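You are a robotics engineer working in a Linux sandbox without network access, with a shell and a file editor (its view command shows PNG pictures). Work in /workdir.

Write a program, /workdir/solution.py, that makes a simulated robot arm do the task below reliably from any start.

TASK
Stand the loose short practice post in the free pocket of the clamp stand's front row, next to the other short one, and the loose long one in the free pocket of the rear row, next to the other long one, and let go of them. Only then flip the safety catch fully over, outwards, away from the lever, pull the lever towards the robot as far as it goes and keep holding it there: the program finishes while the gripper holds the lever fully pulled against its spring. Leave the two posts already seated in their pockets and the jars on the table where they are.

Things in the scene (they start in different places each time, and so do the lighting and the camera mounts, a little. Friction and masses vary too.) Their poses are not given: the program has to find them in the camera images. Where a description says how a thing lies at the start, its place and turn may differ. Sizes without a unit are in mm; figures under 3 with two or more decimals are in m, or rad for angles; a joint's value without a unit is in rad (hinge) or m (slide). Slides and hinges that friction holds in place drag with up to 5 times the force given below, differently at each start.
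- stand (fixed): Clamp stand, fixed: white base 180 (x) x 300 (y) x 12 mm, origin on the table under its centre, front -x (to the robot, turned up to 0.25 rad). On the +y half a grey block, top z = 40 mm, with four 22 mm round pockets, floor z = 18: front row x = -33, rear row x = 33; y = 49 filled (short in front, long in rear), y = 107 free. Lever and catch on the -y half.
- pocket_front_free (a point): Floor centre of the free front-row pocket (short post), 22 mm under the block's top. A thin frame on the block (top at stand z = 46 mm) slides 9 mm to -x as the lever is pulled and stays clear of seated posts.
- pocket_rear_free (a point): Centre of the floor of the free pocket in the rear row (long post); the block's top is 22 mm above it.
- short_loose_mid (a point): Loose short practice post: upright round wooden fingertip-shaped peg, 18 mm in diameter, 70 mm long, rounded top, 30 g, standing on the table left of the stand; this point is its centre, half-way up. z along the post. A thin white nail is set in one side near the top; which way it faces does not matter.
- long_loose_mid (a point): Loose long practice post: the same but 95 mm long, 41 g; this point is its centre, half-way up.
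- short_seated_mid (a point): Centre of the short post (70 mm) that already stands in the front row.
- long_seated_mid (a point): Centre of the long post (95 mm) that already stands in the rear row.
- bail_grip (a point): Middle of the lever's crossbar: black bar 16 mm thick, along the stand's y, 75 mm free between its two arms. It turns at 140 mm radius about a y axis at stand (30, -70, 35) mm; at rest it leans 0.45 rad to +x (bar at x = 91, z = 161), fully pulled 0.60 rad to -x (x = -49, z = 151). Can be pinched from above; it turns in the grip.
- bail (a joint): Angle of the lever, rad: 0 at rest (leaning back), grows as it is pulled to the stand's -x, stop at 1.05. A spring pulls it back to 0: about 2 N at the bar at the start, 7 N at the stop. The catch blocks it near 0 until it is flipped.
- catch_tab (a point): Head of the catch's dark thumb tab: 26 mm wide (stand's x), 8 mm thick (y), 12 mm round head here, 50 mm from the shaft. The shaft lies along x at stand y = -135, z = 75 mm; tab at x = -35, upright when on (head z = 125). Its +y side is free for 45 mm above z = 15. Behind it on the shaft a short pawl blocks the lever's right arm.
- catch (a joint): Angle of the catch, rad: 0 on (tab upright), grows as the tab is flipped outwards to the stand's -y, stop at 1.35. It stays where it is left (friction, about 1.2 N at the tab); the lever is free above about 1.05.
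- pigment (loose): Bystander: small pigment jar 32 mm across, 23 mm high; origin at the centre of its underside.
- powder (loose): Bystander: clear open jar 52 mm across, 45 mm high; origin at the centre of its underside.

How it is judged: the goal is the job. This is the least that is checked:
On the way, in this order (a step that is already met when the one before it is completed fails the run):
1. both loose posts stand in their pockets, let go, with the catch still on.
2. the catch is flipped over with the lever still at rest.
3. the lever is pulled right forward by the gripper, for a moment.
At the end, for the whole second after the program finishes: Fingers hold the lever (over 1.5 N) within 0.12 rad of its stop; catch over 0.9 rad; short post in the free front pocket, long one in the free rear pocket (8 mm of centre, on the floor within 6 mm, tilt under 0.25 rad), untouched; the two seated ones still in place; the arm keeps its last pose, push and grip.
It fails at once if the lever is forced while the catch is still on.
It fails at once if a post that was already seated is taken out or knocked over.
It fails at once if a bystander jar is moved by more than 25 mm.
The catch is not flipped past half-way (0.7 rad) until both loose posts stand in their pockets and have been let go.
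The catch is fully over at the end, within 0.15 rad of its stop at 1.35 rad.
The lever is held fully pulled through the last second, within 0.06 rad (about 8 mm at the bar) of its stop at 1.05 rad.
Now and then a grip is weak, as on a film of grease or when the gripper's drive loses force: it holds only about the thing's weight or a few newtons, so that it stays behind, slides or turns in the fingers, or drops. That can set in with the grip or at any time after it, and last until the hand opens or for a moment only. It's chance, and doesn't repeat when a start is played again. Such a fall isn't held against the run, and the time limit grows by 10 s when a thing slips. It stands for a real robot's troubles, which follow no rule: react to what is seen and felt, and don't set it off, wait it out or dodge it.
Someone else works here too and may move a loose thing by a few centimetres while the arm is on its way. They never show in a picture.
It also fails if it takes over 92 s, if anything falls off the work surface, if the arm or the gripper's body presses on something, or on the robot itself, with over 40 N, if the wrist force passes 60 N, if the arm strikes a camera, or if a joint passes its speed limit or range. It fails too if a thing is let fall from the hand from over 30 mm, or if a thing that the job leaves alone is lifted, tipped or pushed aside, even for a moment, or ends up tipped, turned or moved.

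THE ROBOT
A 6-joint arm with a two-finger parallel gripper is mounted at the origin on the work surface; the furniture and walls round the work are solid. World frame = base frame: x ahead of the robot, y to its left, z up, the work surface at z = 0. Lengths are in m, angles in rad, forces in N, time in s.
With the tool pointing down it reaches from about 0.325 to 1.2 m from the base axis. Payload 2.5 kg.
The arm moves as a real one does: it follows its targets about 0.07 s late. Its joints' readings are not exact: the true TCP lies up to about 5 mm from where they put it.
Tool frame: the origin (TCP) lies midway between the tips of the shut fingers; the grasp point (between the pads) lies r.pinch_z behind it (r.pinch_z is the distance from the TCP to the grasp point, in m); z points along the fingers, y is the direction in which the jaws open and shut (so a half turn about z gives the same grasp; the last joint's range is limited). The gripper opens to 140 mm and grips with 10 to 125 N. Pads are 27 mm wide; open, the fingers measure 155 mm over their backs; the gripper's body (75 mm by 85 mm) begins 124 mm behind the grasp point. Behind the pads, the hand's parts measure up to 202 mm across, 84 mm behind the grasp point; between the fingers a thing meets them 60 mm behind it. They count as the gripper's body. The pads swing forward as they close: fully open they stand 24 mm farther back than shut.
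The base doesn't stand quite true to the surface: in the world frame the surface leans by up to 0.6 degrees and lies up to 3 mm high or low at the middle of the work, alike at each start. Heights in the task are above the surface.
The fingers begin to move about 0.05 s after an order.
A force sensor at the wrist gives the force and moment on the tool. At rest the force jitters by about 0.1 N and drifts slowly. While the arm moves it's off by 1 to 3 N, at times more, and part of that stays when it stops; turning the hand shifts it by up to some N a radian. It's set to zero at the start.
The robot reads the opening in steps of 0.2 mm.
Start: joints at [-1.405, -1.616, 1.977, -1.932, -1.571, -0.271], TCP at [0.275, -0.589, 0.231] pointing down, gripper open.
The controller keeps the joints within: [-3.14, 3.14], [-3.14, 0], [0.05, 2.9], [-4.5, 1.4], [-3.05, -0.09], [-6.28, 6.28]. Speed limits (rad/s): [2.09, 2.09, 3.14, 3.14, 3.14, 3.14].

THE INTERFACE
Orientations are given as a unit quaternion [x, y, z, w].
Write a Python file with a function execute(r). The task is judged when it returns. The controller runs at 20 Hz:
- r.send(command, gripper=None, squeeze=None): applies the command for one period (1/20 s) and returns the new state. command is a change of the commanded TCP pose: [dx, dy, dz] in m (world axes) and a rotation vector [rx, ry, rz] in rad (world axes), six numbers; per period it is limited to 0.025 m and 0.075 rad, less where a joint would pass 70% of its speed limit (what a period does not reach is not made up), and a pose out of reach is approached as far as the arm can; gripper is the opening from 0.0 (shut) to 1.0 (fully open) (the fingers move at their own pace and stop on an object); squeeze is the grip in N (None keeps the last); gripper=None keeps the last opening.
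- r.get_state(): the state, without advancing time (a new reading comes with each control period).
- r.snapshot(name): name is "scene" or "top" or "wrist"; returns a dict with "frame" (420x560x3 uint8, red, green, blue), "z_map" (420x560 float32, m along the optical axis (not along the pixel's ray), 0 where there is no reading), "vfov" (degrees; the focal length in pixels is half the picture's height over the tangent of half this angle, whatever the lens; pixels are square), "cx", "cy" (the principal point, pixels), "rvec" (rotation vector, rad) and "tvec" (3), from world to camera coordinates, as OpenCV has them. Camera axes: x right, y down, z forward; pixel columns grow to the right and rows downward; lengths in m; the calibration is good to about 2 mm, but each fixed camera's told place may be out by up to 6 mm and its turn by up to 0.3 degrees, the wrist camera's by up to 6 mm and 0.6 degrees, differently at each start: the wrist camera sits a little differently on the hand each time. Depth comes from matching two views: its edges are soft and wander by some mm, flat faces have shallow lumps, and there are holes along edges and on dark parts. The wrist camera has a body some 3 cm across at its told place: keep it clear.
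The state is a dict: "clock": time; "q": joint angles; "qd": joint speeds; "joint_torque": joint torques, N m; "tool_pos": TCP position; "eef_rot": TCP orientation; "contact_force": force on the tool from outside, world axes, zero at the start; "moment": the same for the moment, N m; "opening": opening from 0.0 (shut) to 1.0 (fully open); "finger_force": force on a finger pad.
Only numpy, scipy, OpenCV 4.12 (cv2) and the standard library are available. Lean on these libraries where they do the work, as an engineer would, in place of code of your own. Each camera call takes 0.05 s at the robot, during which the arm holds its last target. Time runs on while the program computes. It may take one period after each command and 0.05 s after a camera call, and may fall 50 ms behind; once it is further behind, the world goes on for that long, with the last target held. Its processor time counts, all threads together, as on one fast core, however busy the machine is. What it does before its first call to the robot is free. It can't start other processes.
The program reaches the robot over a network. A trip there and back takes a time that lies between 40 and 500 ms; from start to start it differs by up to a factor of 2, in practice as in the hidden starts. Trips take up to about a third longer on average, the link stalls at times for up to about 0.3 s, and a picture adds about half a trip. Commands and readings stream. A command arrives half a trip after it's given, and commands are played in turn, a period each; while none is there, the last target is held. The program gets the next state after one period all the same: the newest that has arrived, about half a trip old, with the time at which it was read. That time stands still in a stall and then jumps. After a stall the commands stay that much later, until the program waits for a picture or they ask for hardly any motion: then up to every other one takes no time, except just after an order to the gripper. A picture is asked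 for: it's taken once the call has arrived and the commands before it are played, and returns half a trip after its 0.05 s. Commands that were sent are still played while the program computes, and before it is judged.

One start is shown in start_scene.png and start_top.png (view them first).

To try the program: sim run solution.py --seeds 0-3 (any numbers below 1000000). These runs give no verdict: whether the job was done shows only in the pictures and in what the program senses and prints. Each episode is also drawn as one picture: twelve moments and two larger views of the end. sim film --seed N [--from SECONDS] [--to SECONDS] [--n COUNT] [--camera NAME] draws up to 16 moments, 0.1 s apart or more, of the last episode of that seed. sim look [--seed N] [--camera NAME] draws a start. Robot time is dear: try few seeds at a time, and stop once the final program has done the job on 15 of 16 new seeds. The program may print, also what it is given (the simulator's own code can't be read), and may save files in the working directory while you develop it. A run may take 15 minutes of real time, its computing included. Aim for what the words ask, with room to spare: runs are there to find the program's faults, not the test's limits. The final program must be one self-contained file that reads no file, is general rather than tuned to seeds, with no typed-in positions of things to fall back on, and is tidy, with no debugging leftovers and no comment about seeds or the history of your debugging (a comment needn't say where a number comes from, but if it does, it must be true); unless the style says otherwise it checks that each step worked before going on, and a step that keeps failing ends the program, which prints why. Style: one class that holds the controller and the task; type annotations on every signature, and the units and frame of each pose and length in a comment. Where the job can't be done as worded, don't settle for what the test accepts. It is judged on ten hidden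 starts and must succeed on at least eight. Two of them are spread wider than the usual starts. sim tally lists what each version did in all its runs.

```bash
cd /workdir; ls -la; sim --help; sim run --help; sim film --help; sim look --help; nproc; python3 -V
```

View /workdir/start_scene.png

View /workdir/start_top.png

```text
total 748
drwxr-xr-x  3 agent agent   4096 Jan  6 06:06 .
drwxr-xr-x 23 root  root    4096 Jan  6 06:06 ..
drwxr-xr-x  2 agent agent   4096 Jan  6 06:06 pics
-rw-r--r--  1 agent agent 353343 Jan  1  1970 start_scene.png
-rw-r--r--  1 agent agent 394580 Jan  1  1970 start_top.png
usage: sim [-h] {run,look,film,tally} ...

positional arguments:
  {run,look,film,tally}

options:
  -h, --help            show this help message and exit
usage: sim run [-h] [--seeds SEEDS] [--film] program

positional arguments:
  program

options:
  -h, --help     show this help message and exit
  --seeds SEEDS
  --film
usage: sim film [-h] [--seed SEED] [--from START] [--to STOP] [--n N]
                [--camera CAMERA]

options:
  -h, --help       show this help message and exit
  --seed SEED
  --from START
  --to STOP
  --n N
  --camera CAMERA
usage: sim look [-h] [--seed SEED] [--camera CAMERA]

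options:
  -h, --help       show this help message and exit
  --seed SEED
  --camera CAMERA
4
Python 3.13.15
```

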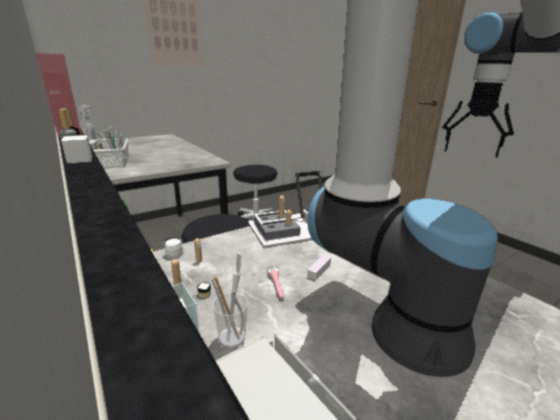

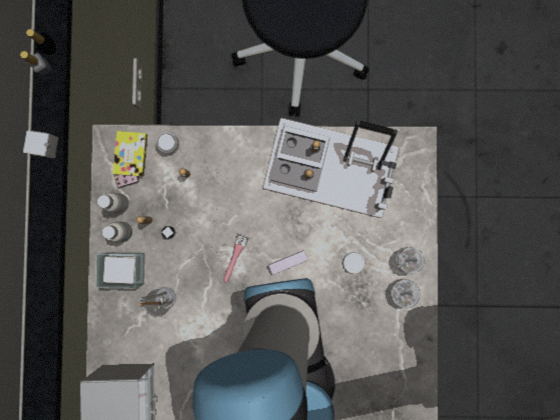

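```bash
cd /workdir; mkdir -p d; cat > p0.py <<'E'
import numpy as np, pickle, time, os
def execute(r):
    s=r.get_state(); print(s, r.pinch_z, [a for a in dir(r) if not a.startswith('_')])
    o={'s':s}
    for n in ['top','scene','wrist']:
        o[n]=r.snapshot(n); print(n,{k:v for k,v in o[n].items() if k not in('frame','z_map')}, r.get_state()['clock'])
    k=0
    while True:
        try: f=open(f'/workdir/d/s{k}.pkl','xb');break
        except FileExistsError: k+=1
    pickle.dump(o,f); print('saved',k)
E
sim run p0.py --seeds 0-5; for s in 1 2; do sim look --seed $s --camera top; done; ls pics d
```

```text
seed 0: ran (1.67 s)
  peaks (forces smoothed over 0.04 s; joint_speed as a share of its limit): {'wrist_N': 0.04, 'joint_speed': 0.0}
  printed:
    {'clock': 0.0, 'q': array([-1.40500138, -1.61630055,  1.97740234, -1.93189944, -1.57080033,
           -0.27100343]), 'qd': array([ 0.00096523, -0.00036255, -0.00079832, -0.0015835 , -0.00033647,
           -0.00050355]), 'joint_torque': array([ 8.93874038e-02, -4.01881411e+01, -4.46256159e+01, -4.26724292e+00,
            3.21419325e-03,  1.78751726e-03]), 'tool_pos': array([ 0.27497345, -0.58898702,  0.23121236]), 'eef_rot': array([ 8.43516630e-01, -5.37103058e-01, -1.04350169e-06,  1.83179688e-06]), 'contact_force': array([0., 0., 0.]), 'moment': array([-7.30502242e-05, -1.02783999e-03,  6.21751100e-04]), 'finger_force': 0.0, 'opening': 0.9995999999999998} 0.0188 ['Unreachable', 'get_state', 'pinch_z', 'send', 'snapshot']
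    top {'vfov': 39.88538987915151, 'cx': 279.01189322250747, 'cy': 194.3149836927128, 'rvec': array([ 2.19916116, -2.19321345,  0.05581769]), 'tvec': array([0.04371271, 0.47872177, 1.40821661])} 0.1
    scene {'vfov': 66.64973745345998, 'cx': 280.704087246924, 'cy': 211.30275848374222, 'rvec': array([ 0.98659624, -2.03158029,  1.33692085]), 'tvec': array([0.27907891, 0.23052787, 0.63444381])} 0.2167
    wrist {'vfov': 51.80544632068961, 'cx': 277.145829668389, 'cy': 210.05038349986737, 'rvec': array([-0.66148467,  2.99435047,  0.36773762]), 'tvec': array([-0.00588774,  0.59877059,  0.61744989])} 0.3417
    saved 2
seed 1: ran (1.67 s)
  peaks (forces smoothed over 0.04 s; joint_speed as a share of its limit): {'wrist_N': 0.04, 'joint_speed': 0.0}
  printed:
    {'clock': 0.0, 'q': array([-1.40499976, -1.61629907,  1.97740008, -1.93190106, -1.57079987,
           -0.27099914]), 'qd': array([-0.00022077,  0.0004735 , -0.00054536, -0.00094109,  0.0029638 ,
            0.00099291]), 'joint_torque': array([ 9.03617997e-02, -4.01940333e+01, -4.46233920e+01, -4.26657562e+00,
            8.17949810e-03,  4.17452082e-03]), 'tool_pos': array([ 0.27497489, -0.58898844,  0.2312131 ]), 'eef_rot': array([ 8.43515914e-01, -5.37104183e-01, -7.46875408e-08,  2.56613819e-06]), 'contact_force': array([0., 0., 0.]), 'moment': array([0.01191325, 0.00794171, 0.00448904]), 'finger_force': 0.0, 'opening': 0.9995999999999998} 0.0188 ['Unreachable', 'get_state', 'pinch_z', 'send', 'snapshot']
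    top {'vfov': 39.88538987915151, 'cx': 279.01189322250747, 'cy': 194.3149836927128, 'rvec': array([ 2.18976554, -2.23228216,  0.03446686]), 'tvec': array([0.03544224, 0.44287344, 1.41523073])} 0.1
    scene {'vfov': 66.64973745345998, 'cx': 280.704087246924, 'cy': 211.30275848374222, 'rvec': array([ 1.04033304, -2.00492133,  1.33025763]), 'tvec': array([0.31325227, 0.24163602, 0.62562773])} 0.225
    wrist {'vfov': 51.80544632068961, 'cx': 277.145829668389, 'cy': 210.05038349986737, 'rvec': array([-0.66148439,  2.99435059,  0.3677377 ]), 'tvec': array([-0.00588198,  0.59877203,  0.61744662])} 0.35
    saved 3
seed 2: ran (1.69 s)
  peaks (forces smoothed over 0.04 s; joint_speed as a share of its limit): {'wrist_N': 0.04, 'joint_speed': 0.0}
  printed:
    {'clock': 0.0, 'q': array([-1.40499758, -1.61629901,  1.97740113, -1.9318996 , -1.57080163,
           -0.27099784]), 'qd': array([-0.00043464, -0.00059729,  0.00200981, -0.00025091,  0.00213278,
           -0.00176464]), 'joint_torque': array([ 8.94035457e-02, -4.01979941e+01, -4.46257915e+01, -4.26733249e+00,
            3.62191139e-03, -3.24652145e-03]), 'tool_pos': array([ 0.27497536, -0.58898685,  0.23121221]), 'eef_rot': array([ 8.43516151e-01, -5.37103811e-01, -1.58606085e-06,  2.20455216e-06]), 'contact_force': array([0., 0., 0.]), 'moment': array([-0.00018288,  0.00173073,  0.00130514]), 'finger_force': 0.0, 'opening': 0.9995999999999998} 0.0188 ['Unreachable', 'get_state', 'pinch_z', 'send', 'snapshot']
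    top {'vfov': 39.88538987915151, 'cx': 279.01189322250747, 'cy': 194.3149836927128, 'rvec': array([ 2.1622645 , -2.22718453,  0.04771784]), 'tvec': array([0.04652312, 0.46151433, 1.43423329])} 0.1083
    scene {'vfov': 66.64973745345998, 'cx': 280.704087246924, 'cy': 211.30275848374222, 'rvec': array([ 1.0374168 , -2.02107478,  1.33642119]), 'tvec': array([0.27641758, 0.24090276, 0.63955471])} 0.2333
    wrist {'vfov': 51.80544632068961, 'cx': 277.145829668389, 'cy': 210.05038349986737, 'rvec': array([-0.6614844 ,  2.99435055,  0.36773776]), 'tvec': array([-0.00587999,  0.59877359,  0.61744507])} 0.3667
    saved 1
seed 3: ran (1.63 s)
  peaks (forces smoothed over 0.04 s; joint_speed as a share of its limit): {'wrist_N': 0.04, 'joint_speed': 0.0}
  printed:
    {'clock': 0.0, 'q': array([-1.40499915, -1.6162993 ,  1.97739951, -1.93189978, -1.57079769,
           -0.271     ]), 'qd': array([-7.17085989e-04,  1.02808193e-03,  1.10687383e-03,  9.04860417e-05,
            7.54768239e-04, -1.36188100e-03]), 'joint_torque': array([ 8.56427739e-02, -4.02046486e+01, -4.46268038e+01, -4.26229142e+00,
            5.74226801e-03, -6.54189952e-04]), 'tool_pos': array([ 0.274976  , -0.588988  ,  0.23121347]), 'eef_rot': array([ 8.43516307e-01, -5.37103565e-01,  5.80249916e-07,  1.66369686e-06]), 'contact_force': array([0., 0., 0.]), 'moment': array([-0.00937864,  0.00146895,  0.00714957]), 'finger_force': 0.0, 'opening': 0.9995999999999998} 0.0188 ['Unreachable', 'get_state', 'pinch_z', 'send', 'snapshot']
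    top {'vfov': 39.88538987915151, 'cx': 279.01189322250747, 'cy': 194.3149836927128, 'rvec': array([ 2.1888076 , -2.21655713,  0.03305522]), 'tvec': array([0.03760413, 0.45660613, 1.43511344])} 0.0917
    scene {'vfov': 66.64973745345998, 'cx': 280.704087246924, 'cy': 211.30275848374222, 'rvec': array([ 1.07015295, -1.99731472,  1.34996565]), 'tvec': array([0.29160925, 0.25925261, 0.63474722])} 0.2083
    wrist {'vfov': 51.80544632068961, 'cx': 277.145829668389, 'cy': 210.05038349986737, 'rvec': array([-0.66148418,  2.99435062,  0.36773771]), 'tvec': array([-0.00588565,  0.59877325,  0.61744808])} 0.3167
    saved 0
seed 4: ran (1.67 s)
  peaks (forces smoothed over 0.04 s; joint_speed as a share of its limit): {'wrist_N': 0.04, 'joint_speed': 0.0}
  printed:
    {'clock': 0.0, 'q': array([-1.40499938, -1.616299  ,  1.97740067, -1.93189848, -1.57079953,
           -0.27100011]), 'qd': array([-7.98392608e-05,  5.77294551e-04,  4.31358960e-04, -1.63525454e-03,
            3.01995163e-04, -9.55834412e-05]), 'joint_torque': array([ 8.86199244e-02, -4.02014804e+01, -4.46268239e+01, -4.26555061e+00,
           -3.96534484e-04, -2.46867386e-03]), 'tool_pos': array([ 0.27497502, -0.58898708,  0.23121237]), 'eef_rot': array([ 8.43516275e-01, -5.37103615e-01, -1.02940934e-06,  1.25263698e-06]), 'contact_force': array([0., 0., 0.]), 'moment': array([ 0.0016637 , -0.00311167,  0.01456108]), 'finger_force': 0.0, 'opening': 0.9995999999999998} 0.0188 ['Unreachable', 'get_state', 'pinch_z', 'send', 'snapshot']
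    top {'vfov': 39.88538987915151, 'cx': 279.01189322250747, 'cy': 194.3149836927128, 'rvec': array([ 2.16174266, -2.23377601,  0.06520704]), 'tvec': array([0.03823446, 0.48214193, 1.39938763])} 0.1
    scene {'vfov': 66.64973745345998, 'cx': 280.704087246924, 'cy': 211.30275848374222, 'rvec': array([ 1.04340037, -2.03676278,  1.33218288]), 'tvec': array([0.29853639, 0.24791116, 0.65125258])} 0.2167
    wrist {'vfov': 51.80544632068961, 'cx': 277.145829668389, 'cy': 210.05038349986737, 'rvec': array([-0.66148467,  2.99435047,  0.36773762]), 'tvec': array([-0.00588018,  0.59877117,  0.61744598])} 0.3417
    saved 5
seed 5: ran (1.67 s)
  peaks (forces smoothed over 0.04 s; joint_speed as a share of its limit): {'wrist_N': 0.04, 'joint_speed': 0.0}
  printed:
    {'clock': 0.0, 'q': array([-1.40499903, -1.61630072,  1.97740025, -1.93190225, -1.57079923,
           -0.27100214]), 'qd': array([ 5.73634633e-04,  1.98120053e-03,  8.30474366e-05, -2.40045392e-03,
            1.62215798e-03, -5.30513519e-04]), 'joint_torque': array([ 8.90643800e-02, -4.02097157e+01, -4.46313245e+01, -4.26347959e+00,
           -1.60252254e-03,  2.08210764e-03]), 'tool_pos': array([ 0.27497559, -0.58898846,  0.23121417]), 'eef_rot': array([ 8.43516916e-01, -5.37102609e-01,  1.06183185e-06,  3.34623787e-06]), 'contact_force': array([0., 0., 0.]), 'moment': array([-0.01401345, -0.00492869, -0.00119554]), 'finger_force': 0.0, 'opening': 0.9995999999999998} 0.0188 ['Unreachable', 'get_state', 'pinch_z', 'send', 'snapshot']
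    top {'vfov': 39.88538987915151, 'cx': 279.01189322250747, 'cy': 194.3149836927128, 'rvec': array([ 2.17097275, -2.2144368 ,  0.06689555]), 'tvec': array([0.0383299 , 0.46738711, 1.42781134])} 0.1
    scene {'vfov': 66.64973745345998, 'cx': 280.704087246924, 'cy': 211.30275848374222, 'rvec': array([ 1.01570229, -1.97652286,  1.35847588]), 'tvec': array([0.3165118 , 0.2558655 , 0.62856467])} 0.225
    wrist {'vfov': 51.80544632068961, 'cx': 277.145829668389, 'cy': 210.05038349986737, 'rvec': array([-0.66148439,  2.99435059,  0.3677377 ]), 'tvec': array([-0.00588382,  0.59877317,  0.61744713])} 0.35
    saved 4
6 run
picture: /workdir/pics/look_1.png
picture: /workdir/pics/look_2.png
d:
s0.pkl
s1.pkl
s2.pkl
s3.pkl
s4.pkl
s5.pkl

pics:
look_1.png
look_2.png
```

```bash
cd /workdir; cat > u.py <<'E'
import numpy as np, pickle, cv2
from scipy.spatial.transform import Rotation as R
np.set_printoptions(precision=4,suppress=True,linewidth=150)
def cloud(c):
    z=c['z_map'];f=210/np.tan(np.radians(c['vfov'])/2)
    v,u=np.mgrid[:420,:560]
    P=np.dstack([(u-c['cx'])/f*z,(v-c['cy'])/f*z,z])
    Rm=R.from_rotvec(c['rvec']).as_matrix()
    return (P-c['tvec'])@Rm
def hm(c,lo=-0.01,hi=0.17):
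    P=cloud(c); h=cv2.applyColorMap((np.clip((P[...,2]-lo)/(hi-lo),0,1)*255).astype('u1'),cv2.COLORMAP_TURBO); h[c['z_map']==0]=255; return h
E
cat > v.py <<'E'
from u import *
rows=[]
for k in range(6):
    o=pickle.load(open(f'd/s{k}.pkl','rb')); c=o['top']
    rows.append(np.hstack([c['frame'][90:340,60:460,::-1],hm(c)[90:340,60:460]]))
cv2.imwrite('pics/a.png',cv2.resize(np.vstack(rows[:3]),None,fx=2,fy=2,interpolation=cv2.INTER_CUBIC))
cv2.imwrite('pics/b.png',cv2.resize(np.vstack(rows[3:]),None,fx=2,fy=2,interpolation=cv2.INTER_CUBIC))
cv2.imwrite('pics/c.png',np.vstack([np.hstack([o[n]['frame'][...,::-1],hm(o[n],-0.05,0.7)]) for n in ['top','scene','wrist']]))
for n in ['top','scene','wrist']:
    c=o[n];Rm=R.from_rotvec(c['rvec']).as_matrix();p=-Rm.T@c['tvec'];print(n,p)
T=R.from_quat(o['s']['eef_rot']).as_matrix();print(T,T.T@(p-o['s']['tool_pos']),T.T@Rm.T,sep='\n')
P=cloud(o['top']);print(P[200,0:120:6]);print(P[390,60:170:10])
E
python3 v.py
```

View /workdir/pics/a.png

View /workdir/pics/b.png

View /workdir/pics/c.png

```text
top [0.4091 0.0332 1.4226]
scene [-0.2222  0.5362  0.4877]
wrist [ 0.3026 -0.6648  0.4541]
[[ 0.423  -0.9061 -0.    ]
 [-0.9061 -0.423  -0.    ]
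 [-0.      0.     -1.    ]]
[ 0.0804  0.0071 -0.2229]
[[-0.0019 -0.9703 -0.2421]
 [ 1.     -0.002  -0.    ]
 [-0.0005 -0.2421  0.9703]]
[[ 0.4704  0.5304  0.3726]
 [ 0.4711  0.5283  0.3539]
 [ 0.4719  0.5258  0.3351]
 [ 0.473   0.5262  0.3087]
 [ 0.4726  0.5142  0.3099]
 [ 0.4091  0.0332  1.4226]
 [ 0.4091  0.0332  1.4226]
 [ 0.4717  0.4817  0.3051]
 [ 0.4713  0.47    0.3054]
 [ 0.4719  0.4649  0.2886]
 [ 0.4091  0.0332  1.4226]
 [ 0.4824  0.5161  0.0814]
 [ 0.4839  0.5146  0.0461]
 [ 0.486   0.5163 -0.0007]
 [ 0.4855  0.5016 -0.0008]
 [ 0.4851  0.4872 -0.0018]
 [ 0.4843  0.4708  0.0037]
 [ 0.4838  0.4561  0.0037]
 [ 0.4824  0.4364  0.0214]
 [ 0.4819  0.4217  0.022 ]]
[[ 0.4091  0.0332  1.4226]
 [ 0.0436  0.5206  0.0598]
 [ 0.0256  0.5194 -0.0043]
 [ 0.0274  0.4921  0.0056]
 [ 0.0348  0.4588  0.0358]
 [ 0.0338  0.4355  0.0352]
 [ 0.0307  0.4144  0.0266]
 [ 0.0335  0.3873  0.04  ]
 [ 0.0361  0.3608  0.0527]
 [ 0.0206  0.3496 -0.0011]
 [ 0.0197  0.3255 -0.0013]]
```

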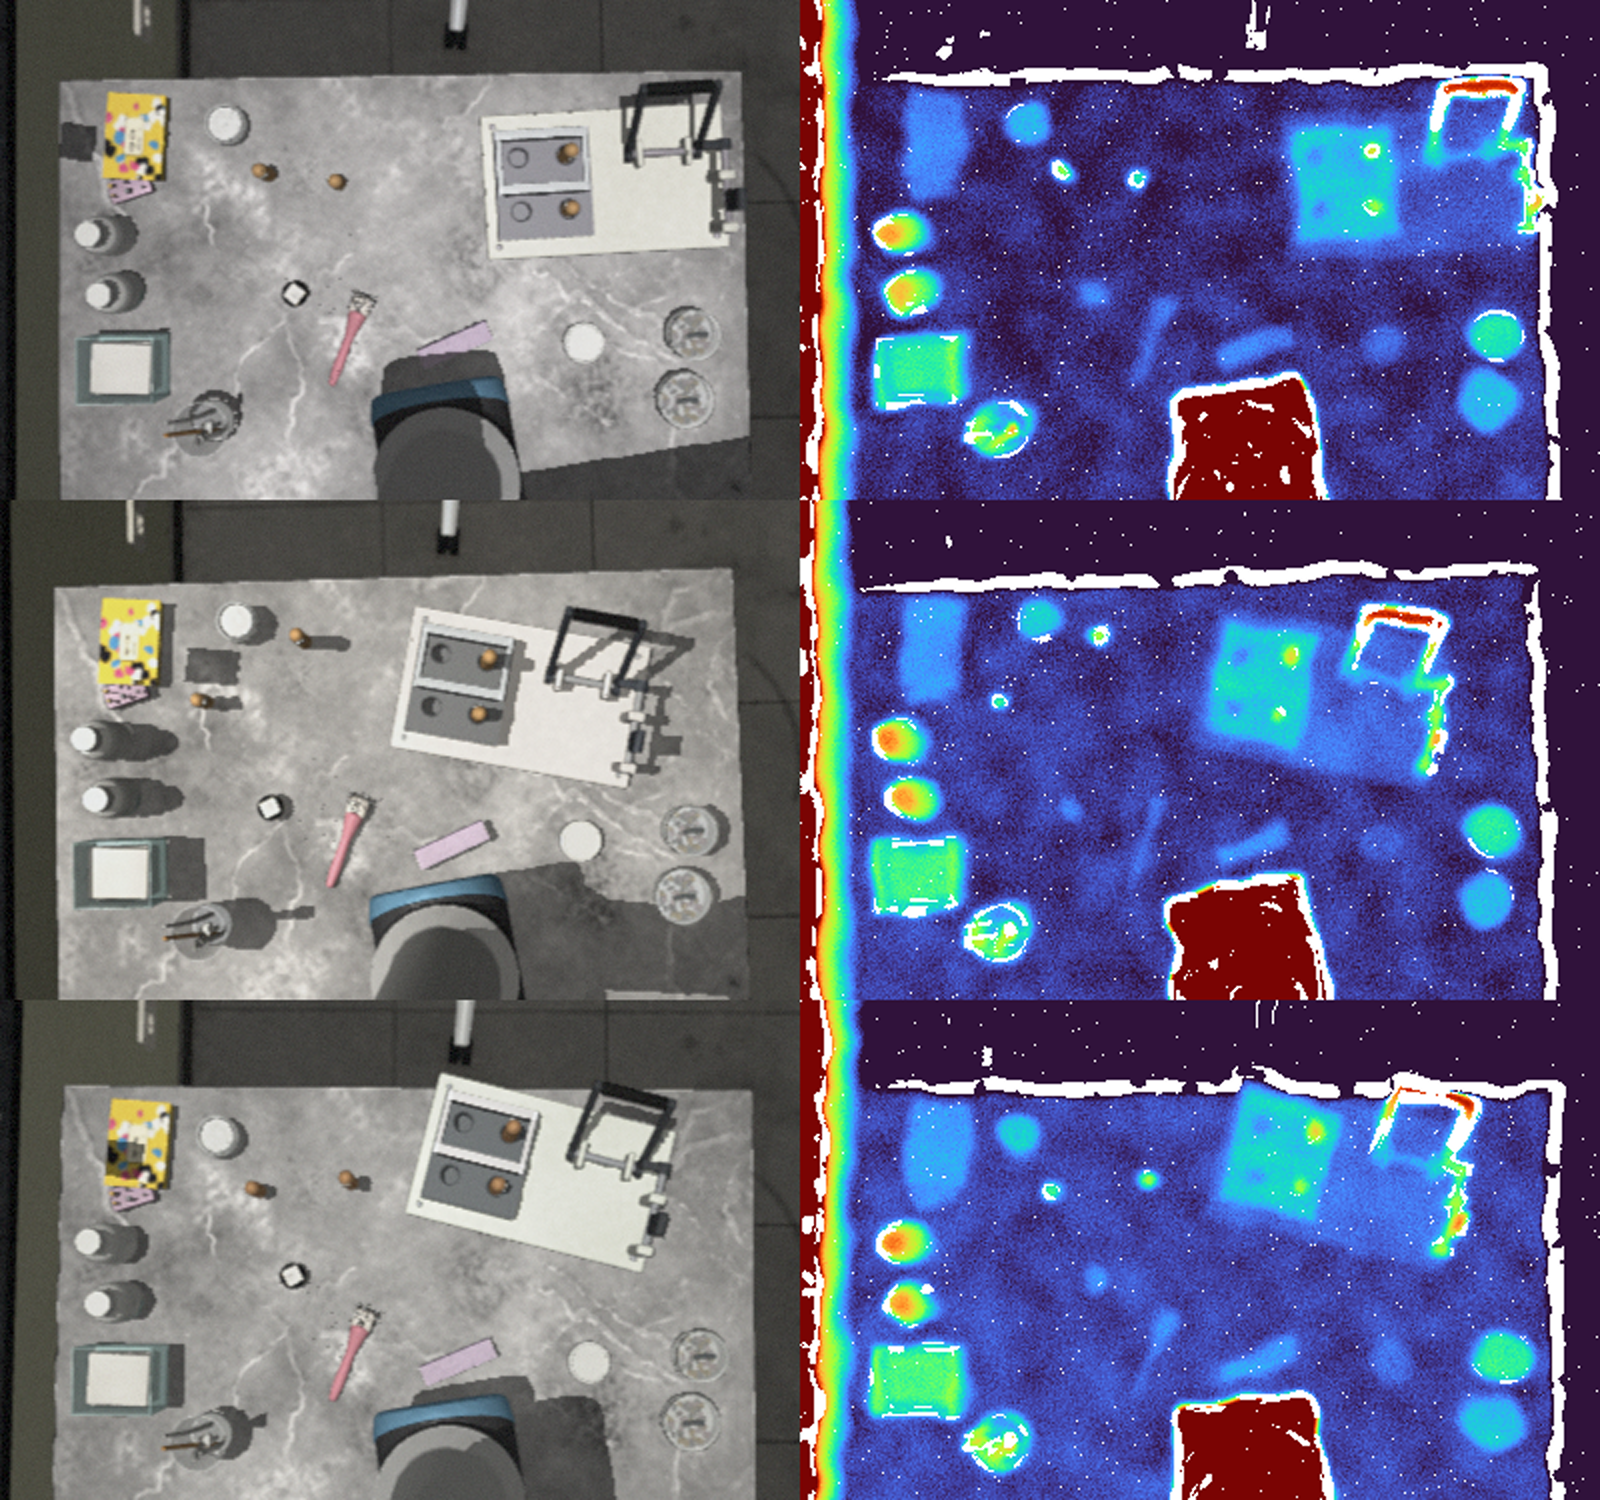

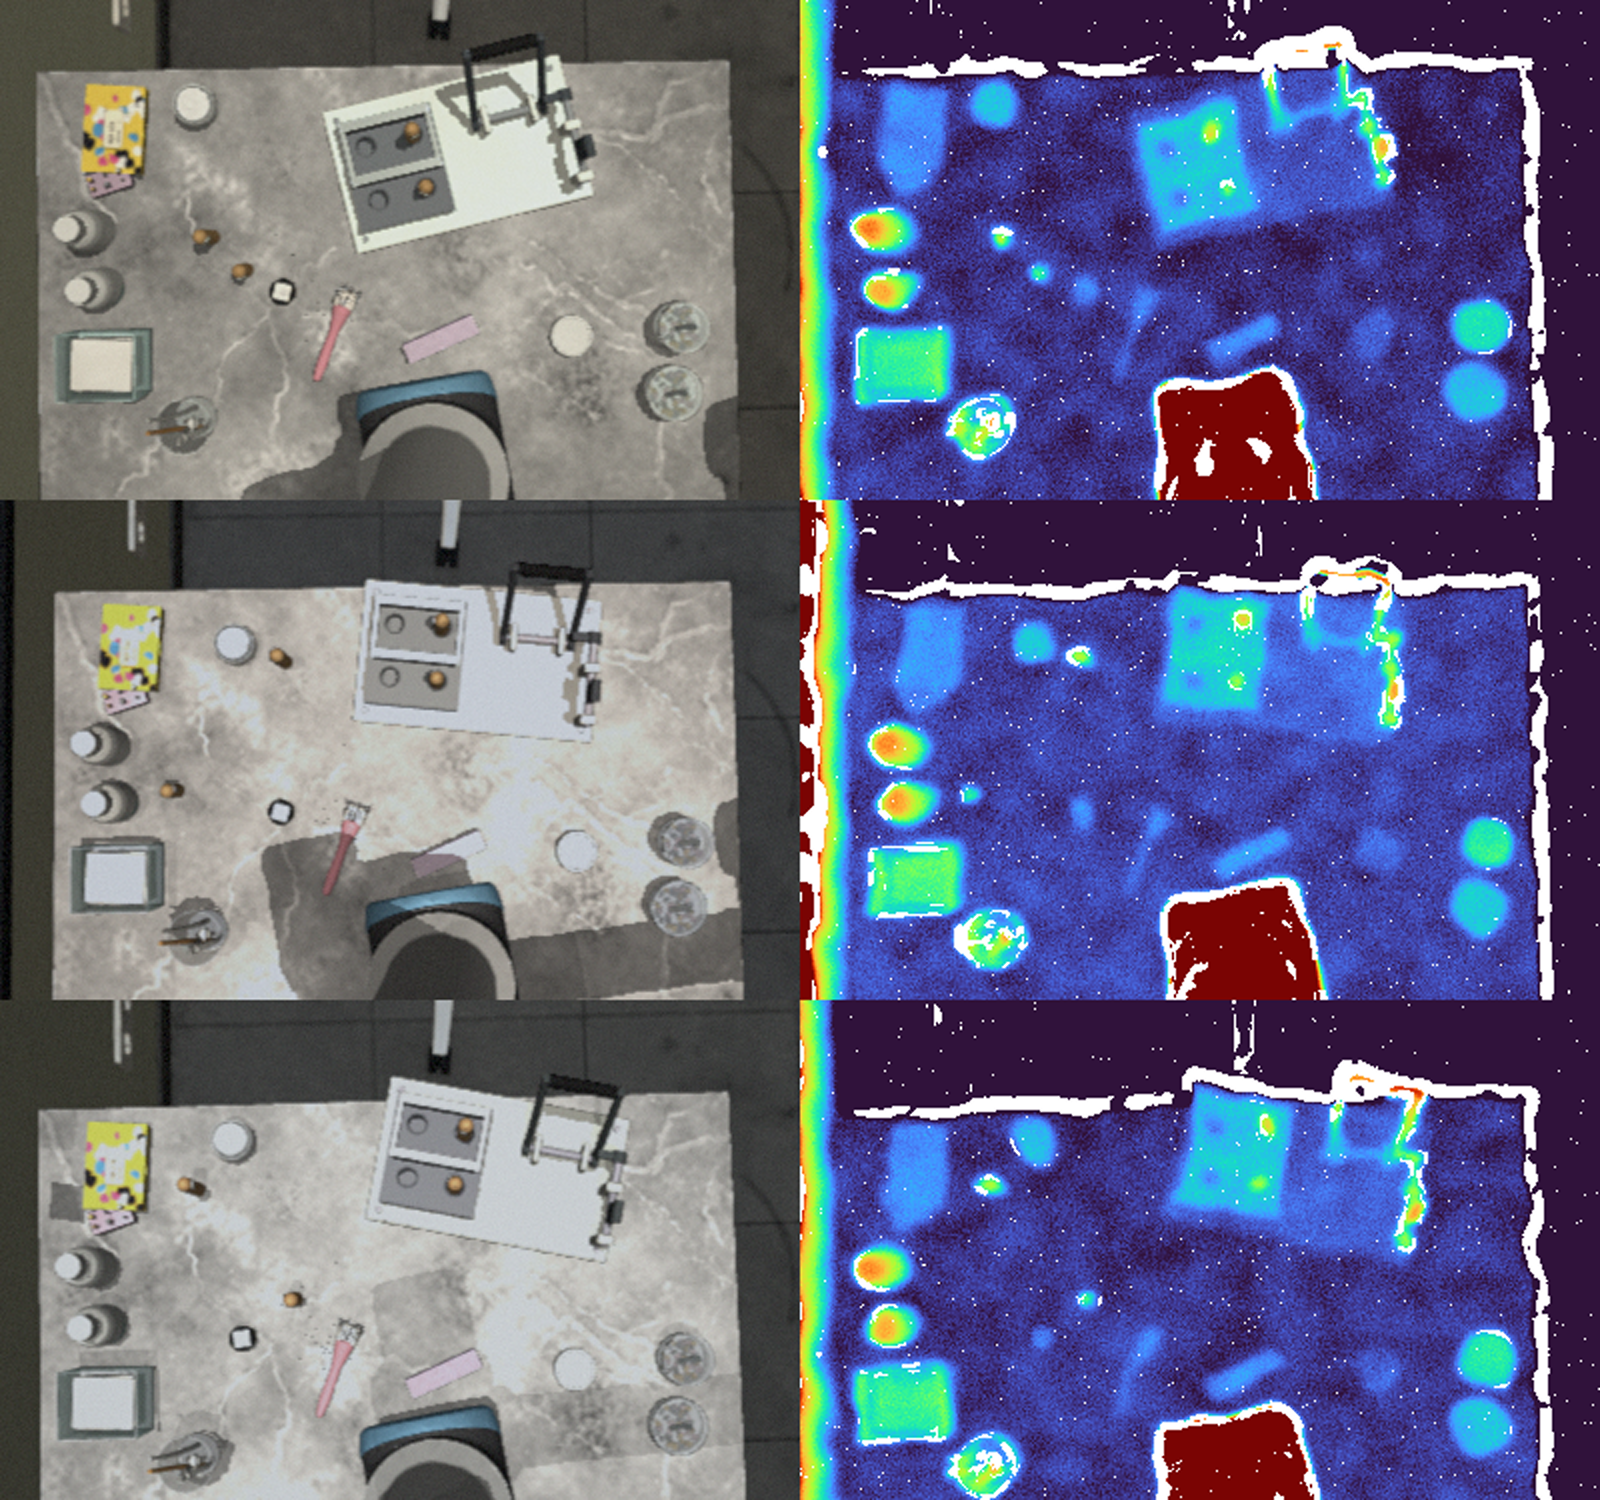

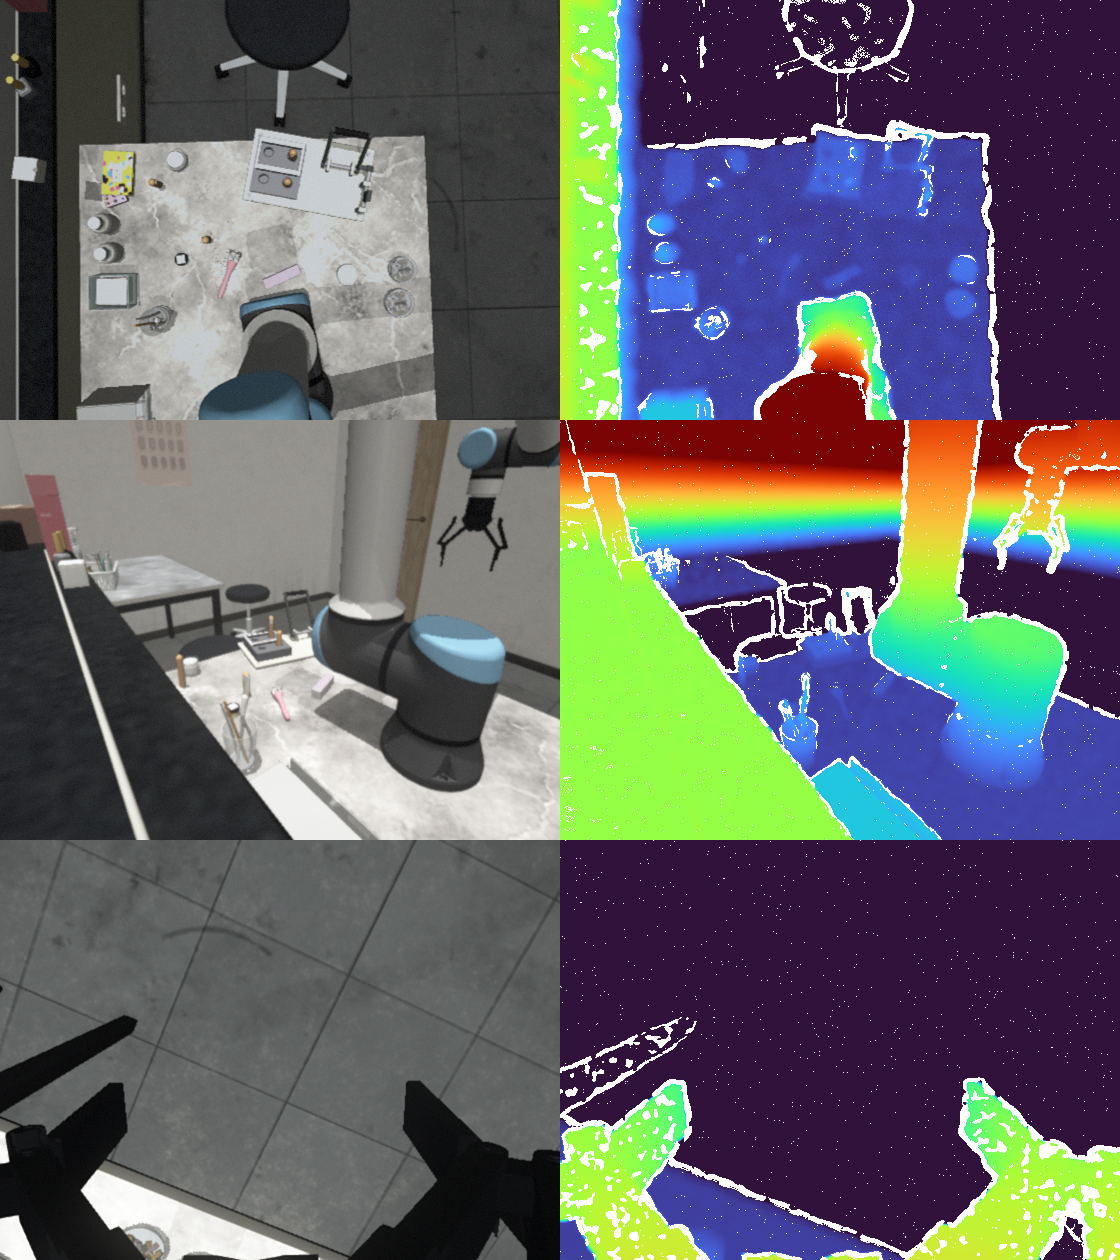

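```bash
cd /workdir; cat > p1.py <<'E'
import numpy as np, pickle, cv2, time
from scipy.spatial.transform import Rotation as R
from scipy import ndimage as ni
np.set_printoptions(precision=4,suppress=True,linewidth=150)
def cloud(c):
    z=c['z_map'];f=210/np.tan(np.radians(c['vfov'])/2)
    v,u=np.mgrid[:420,:560]
    P=np.dstack([(u-c['cx'])/f*z,(v-c['cy'])/f*z,z])
    return (P-c['tvec'])@R.from_rotvec(c['rvec']).as_matrix()
def coarse(c):
    P=cloud(c);ok=c['z_map']>0
    Q=P[ok&(abs(P[...,2])<.025)][::5];m=np.ones(len(Q),bool)
    for t in(.01,.006,.004,.004):
        A=np.c_[Q[:,:2],np.ones(len(Q))];pl=np.linalg.lstsq(A[m],Q[m,2],rcond=None)[0];m=abs(A@pl-Q[:,2])<t
    h=P[...,2]-P[...,:2]@pl[:2]-pl[2]
    C=.004;H=np.zeros((250,300),'f4');ij=np.round((P[...,:2]-[0,-.6])/C).astype(int)
    k=ok&(ij>=0).all(2)&(ij<H.shape).all(2);np.maximum.at(H,tuple(ij[k].T),h[k])
    Hc=np.clip(H,0,.05);best=(9e9,)
    g=np.mgrid[-45:46,-45:46]*C
    for a in np.arange(-.5,.5,.02):
        x=np.cos(a)*g[0]+np.sin(a)*g[1];y=-np.sin(a)*g[0]+np.cos(a)*g[1]
        T=.012*((abs(x)<.09)&(abs(y)<.15))+.028*((abs(x)<.066)&(abs(y-.078)<.056))
        M=(abs(x)<.11)&(y<.17)&(y>-.11)
        s=cv2.matchTemplate(Hc,T.astype('f4'),cv2.TM_SQDIFF,mask=M.astype('f4'));v,_,l,_=cv2.minMaxLoc(s)
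        if v<best[0]:best=(v,(l[1]+45)*C,(l[0]+45)*C-.6,a)
    hsv=cv2.cvtColor(c['frame'],cv2.COLOR_RGB2HSV)
    w=(hsv[...,0]>=7)&(hsv[...,0]<=21)&(hsv[...,1]>90)&(hsv[...,2]>60)
    L,n=ni.label(w);ps=[]
    for i in range(1,n+1):
        k=(L==i)
        if k.sum()>15 and (k&ok).sum()>2:
            ps.append(np.r_[np.median(P[k&ok],0)[:2],h[k&ok].max(),k.sum()])
    return pl,best,np.array(ps)
def down(a): return R.from_euler('z',a)*R.from_euler('x',np.pi)
def execute(r):
    s=r.get_state();st={'p':s['tool_pos'].copy(),'R':R.from_quat(s['eef_rot'])};out=[]
    def snap(tag,n='wrist'):
        c=r.snapshot(n);c['s']=r.get_state();c['tag']=tag;out.append(c);return c
    def move(p,a,g=None,v=.35):
        d=np.array(p)-st['p'];w=(down(a)*st['R'].inv()).as_rotvec()
        n=int(max(np.linalg.norm(d)/v,np.linalg.norm(w)/1.3,.3)*1.57*20)+1
        for f in np.diff((1-np.cos(np.linspace(0,np.pi,n+1)))/2): r.send(np.r_[d*f,w*f],g)
        st['p']=np.array(p);st['R']=down(a);e=[]
        for i in range(10): s=r.send(np.zeros(6));e.append(np.linalg.norm(s['tool_pos']-p)*1e3)
        print(round(s['clock'],2),np.round(e,2),s['contact_force'],s['opening'])
    c=snap('top','top');pl,b,ps=coarse(c);print(b,ps,r.get_state()['clock'])
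    a=b[3];S=lambda x,y,z:np.array([b[1],b[2],0])+R.from_euler('z',a).apply([x,y,z])
    move([.42,-.3,.26],-.5);snap('way')
    move(S(-.04,0,.24),a);snap('high')
    move(S(-.03,.09,.16),a,.4);snap('mid')
    move(S(-.033,.107,.10),a,.13);snap('low')
    move(S(-.033,.107,.16),a,0);snap('shut')
    move(S(0,.09,.16),a+1.57,0);snap('yaw')
    move(S(0.03,.09,.16),a+3.1,0);snap('yaw2')
    move(S(0,.09,.2),a,.5)
    for p in ps:
        if p[1]>S(0,.15,0)[1] and .33<p[0] and p[1]<.42 and .04<p[2]<.12:
            move([p[0],p[1],.2],0);snap('p_hi');move([p[0],p[1],.12],0);snap('p_lo')
    o=[]
    for i in range(20): o.append(r.send(np.zeros(6),0.)['opening'])
    print(np.array(o))
    pickle.dump(out,open(f'/workdir/d/w{int(b[1]*1000)}_{int(b[2]*1000)}.pkl','wb'))
if __name__=='__main__':
    for k in range(6):
        t=time.process_time();print(*coarse(pickle.load(open(f'd/s{k}.pkl','rb'))['top']),time.process_time()-t,sep='\n')
E
python3 p1.py
```

```text
[-0.0039 -0.0045 -0.0006]
(0.40429574251174927, 0.48, -0.172, np.float64(-0.07999999999999963))
[[  0.7299   0.4917   0.3879 105.    ]
 [  0.6881   0.5004   0.3909 112.    ]
 [  0.5202  -0.121    0.1003  49.    ]
 [  0.5033   0.2394   0.0822  45.    ]
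 [  0.4941   0.1546   0.0576  37.    ]
 [  0.4558  -0.1272   0.0827  35.    ]
 [  0.1914   0.3274   0.0586  24.    ]]
0.6336398299999999
[-0.0002  0.0037 -0.0001]
(0.41771870851516724, 0.468, -0.06399999999999995, np.float64(-0.2999999999999998))
[[ 0.7441  0.5059  0.391  29.    ]
 [ 0.6994  0.5067  0.3912 17.    ]
 [ 0.6916  0.5022  0.3838 21.    ]
 [ 0.5529  0.1975  0.086  47.    ]
 [ 0.5169 -0.0283  0.1044 57.    ]
 [ 0.4786  0.3239  0.0625 28.    ]
 [ 0.45   -0.0126  0.0812 44.    ]]
0.6047056299999998
[-0.0005  0.0016  0.0034]
(0.2922714352607727, 0.532, -0.07999999999999996, np.float64(-0.17999999999999972))
[[  0.7346   0.4929   0.3886 109.    ]
 [  0.6951   0.5057   0.3902  75.    ]
 [  0.691    0.4965   0.3711  28.    ]
 [  0.5676  -0.04     0.1021  61.    ]
 [  0.521    0.4184   0.0314  21.    ]
 [  0.5112   0.1528   0.0794  40.    ]
 [  0.5045  -0.0231   0.0769  45.    ]
 [  0.5003   0.2639   0.0587  52.    ]
 [  0.2007   0.3363   0.0753  22.    ]]
0.4450549119999998
[-0.0026  0.004  -0.0012]
(0.2786782383918762, 0.516, 0.0040000000000000036, np.float64(0.2600000000000007))
[[  0.7271   0.501    0.3865 123.    ]
 [  0.686    0.5103   0.3918 120.    ]
 [  0.5846   0.4167   0.0324  16.    ]
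 [  0.5334   0.058    0.1029  50.    ]
 [  0.5143   0.4253   0.0311  23.    ]
 [  0.4666   0.0409   0.0766  39.    ]
 [  0.4129   0.3028   0.0884  66.    ]
 [  0.3743   0.2632   0.0633  54.    ]
 [  0.1915   0.3478   0.0951  38.    ]]
0.4502474190000001
[-0.0034  0.0017  0.0039]
(0.31850114464759827, 0.52, -0.016000000000000014, np.float64(-0.19999999999999973))
[[ 0.7289  0.4881  0.3837 31.    ]
 [ 0.6864  0.4983  0.3822 29.    ]
 [ 0.5685  0.0225  0.1063 45.    ]
 [ 0.53    0.2166  0.083  54.    ]
 [ 0.5016  0.0309  0.0783 41.    ]
 [ 0.3727  0.3595  0.0541 35.    ]]
0.5133078100000001
[-0.0041  0.0004  0.001 ]
(0.32152560353279114, 0.536, -0.051999999999999935, np.float64(-0.1599999999999997))
[[ 0.5755 -0.0126  0.1039 37.    ]
 [ 0.5083  0.0031  0.0809 45.    ]
 [ 0.5181  0.3175  0.0822 41.    ]
 [ 0.3805  0.2016  0.0626 41.    ]
 [ 0.1907  0.3475  0.0901 24.    ]]
0.4918071599999996
```

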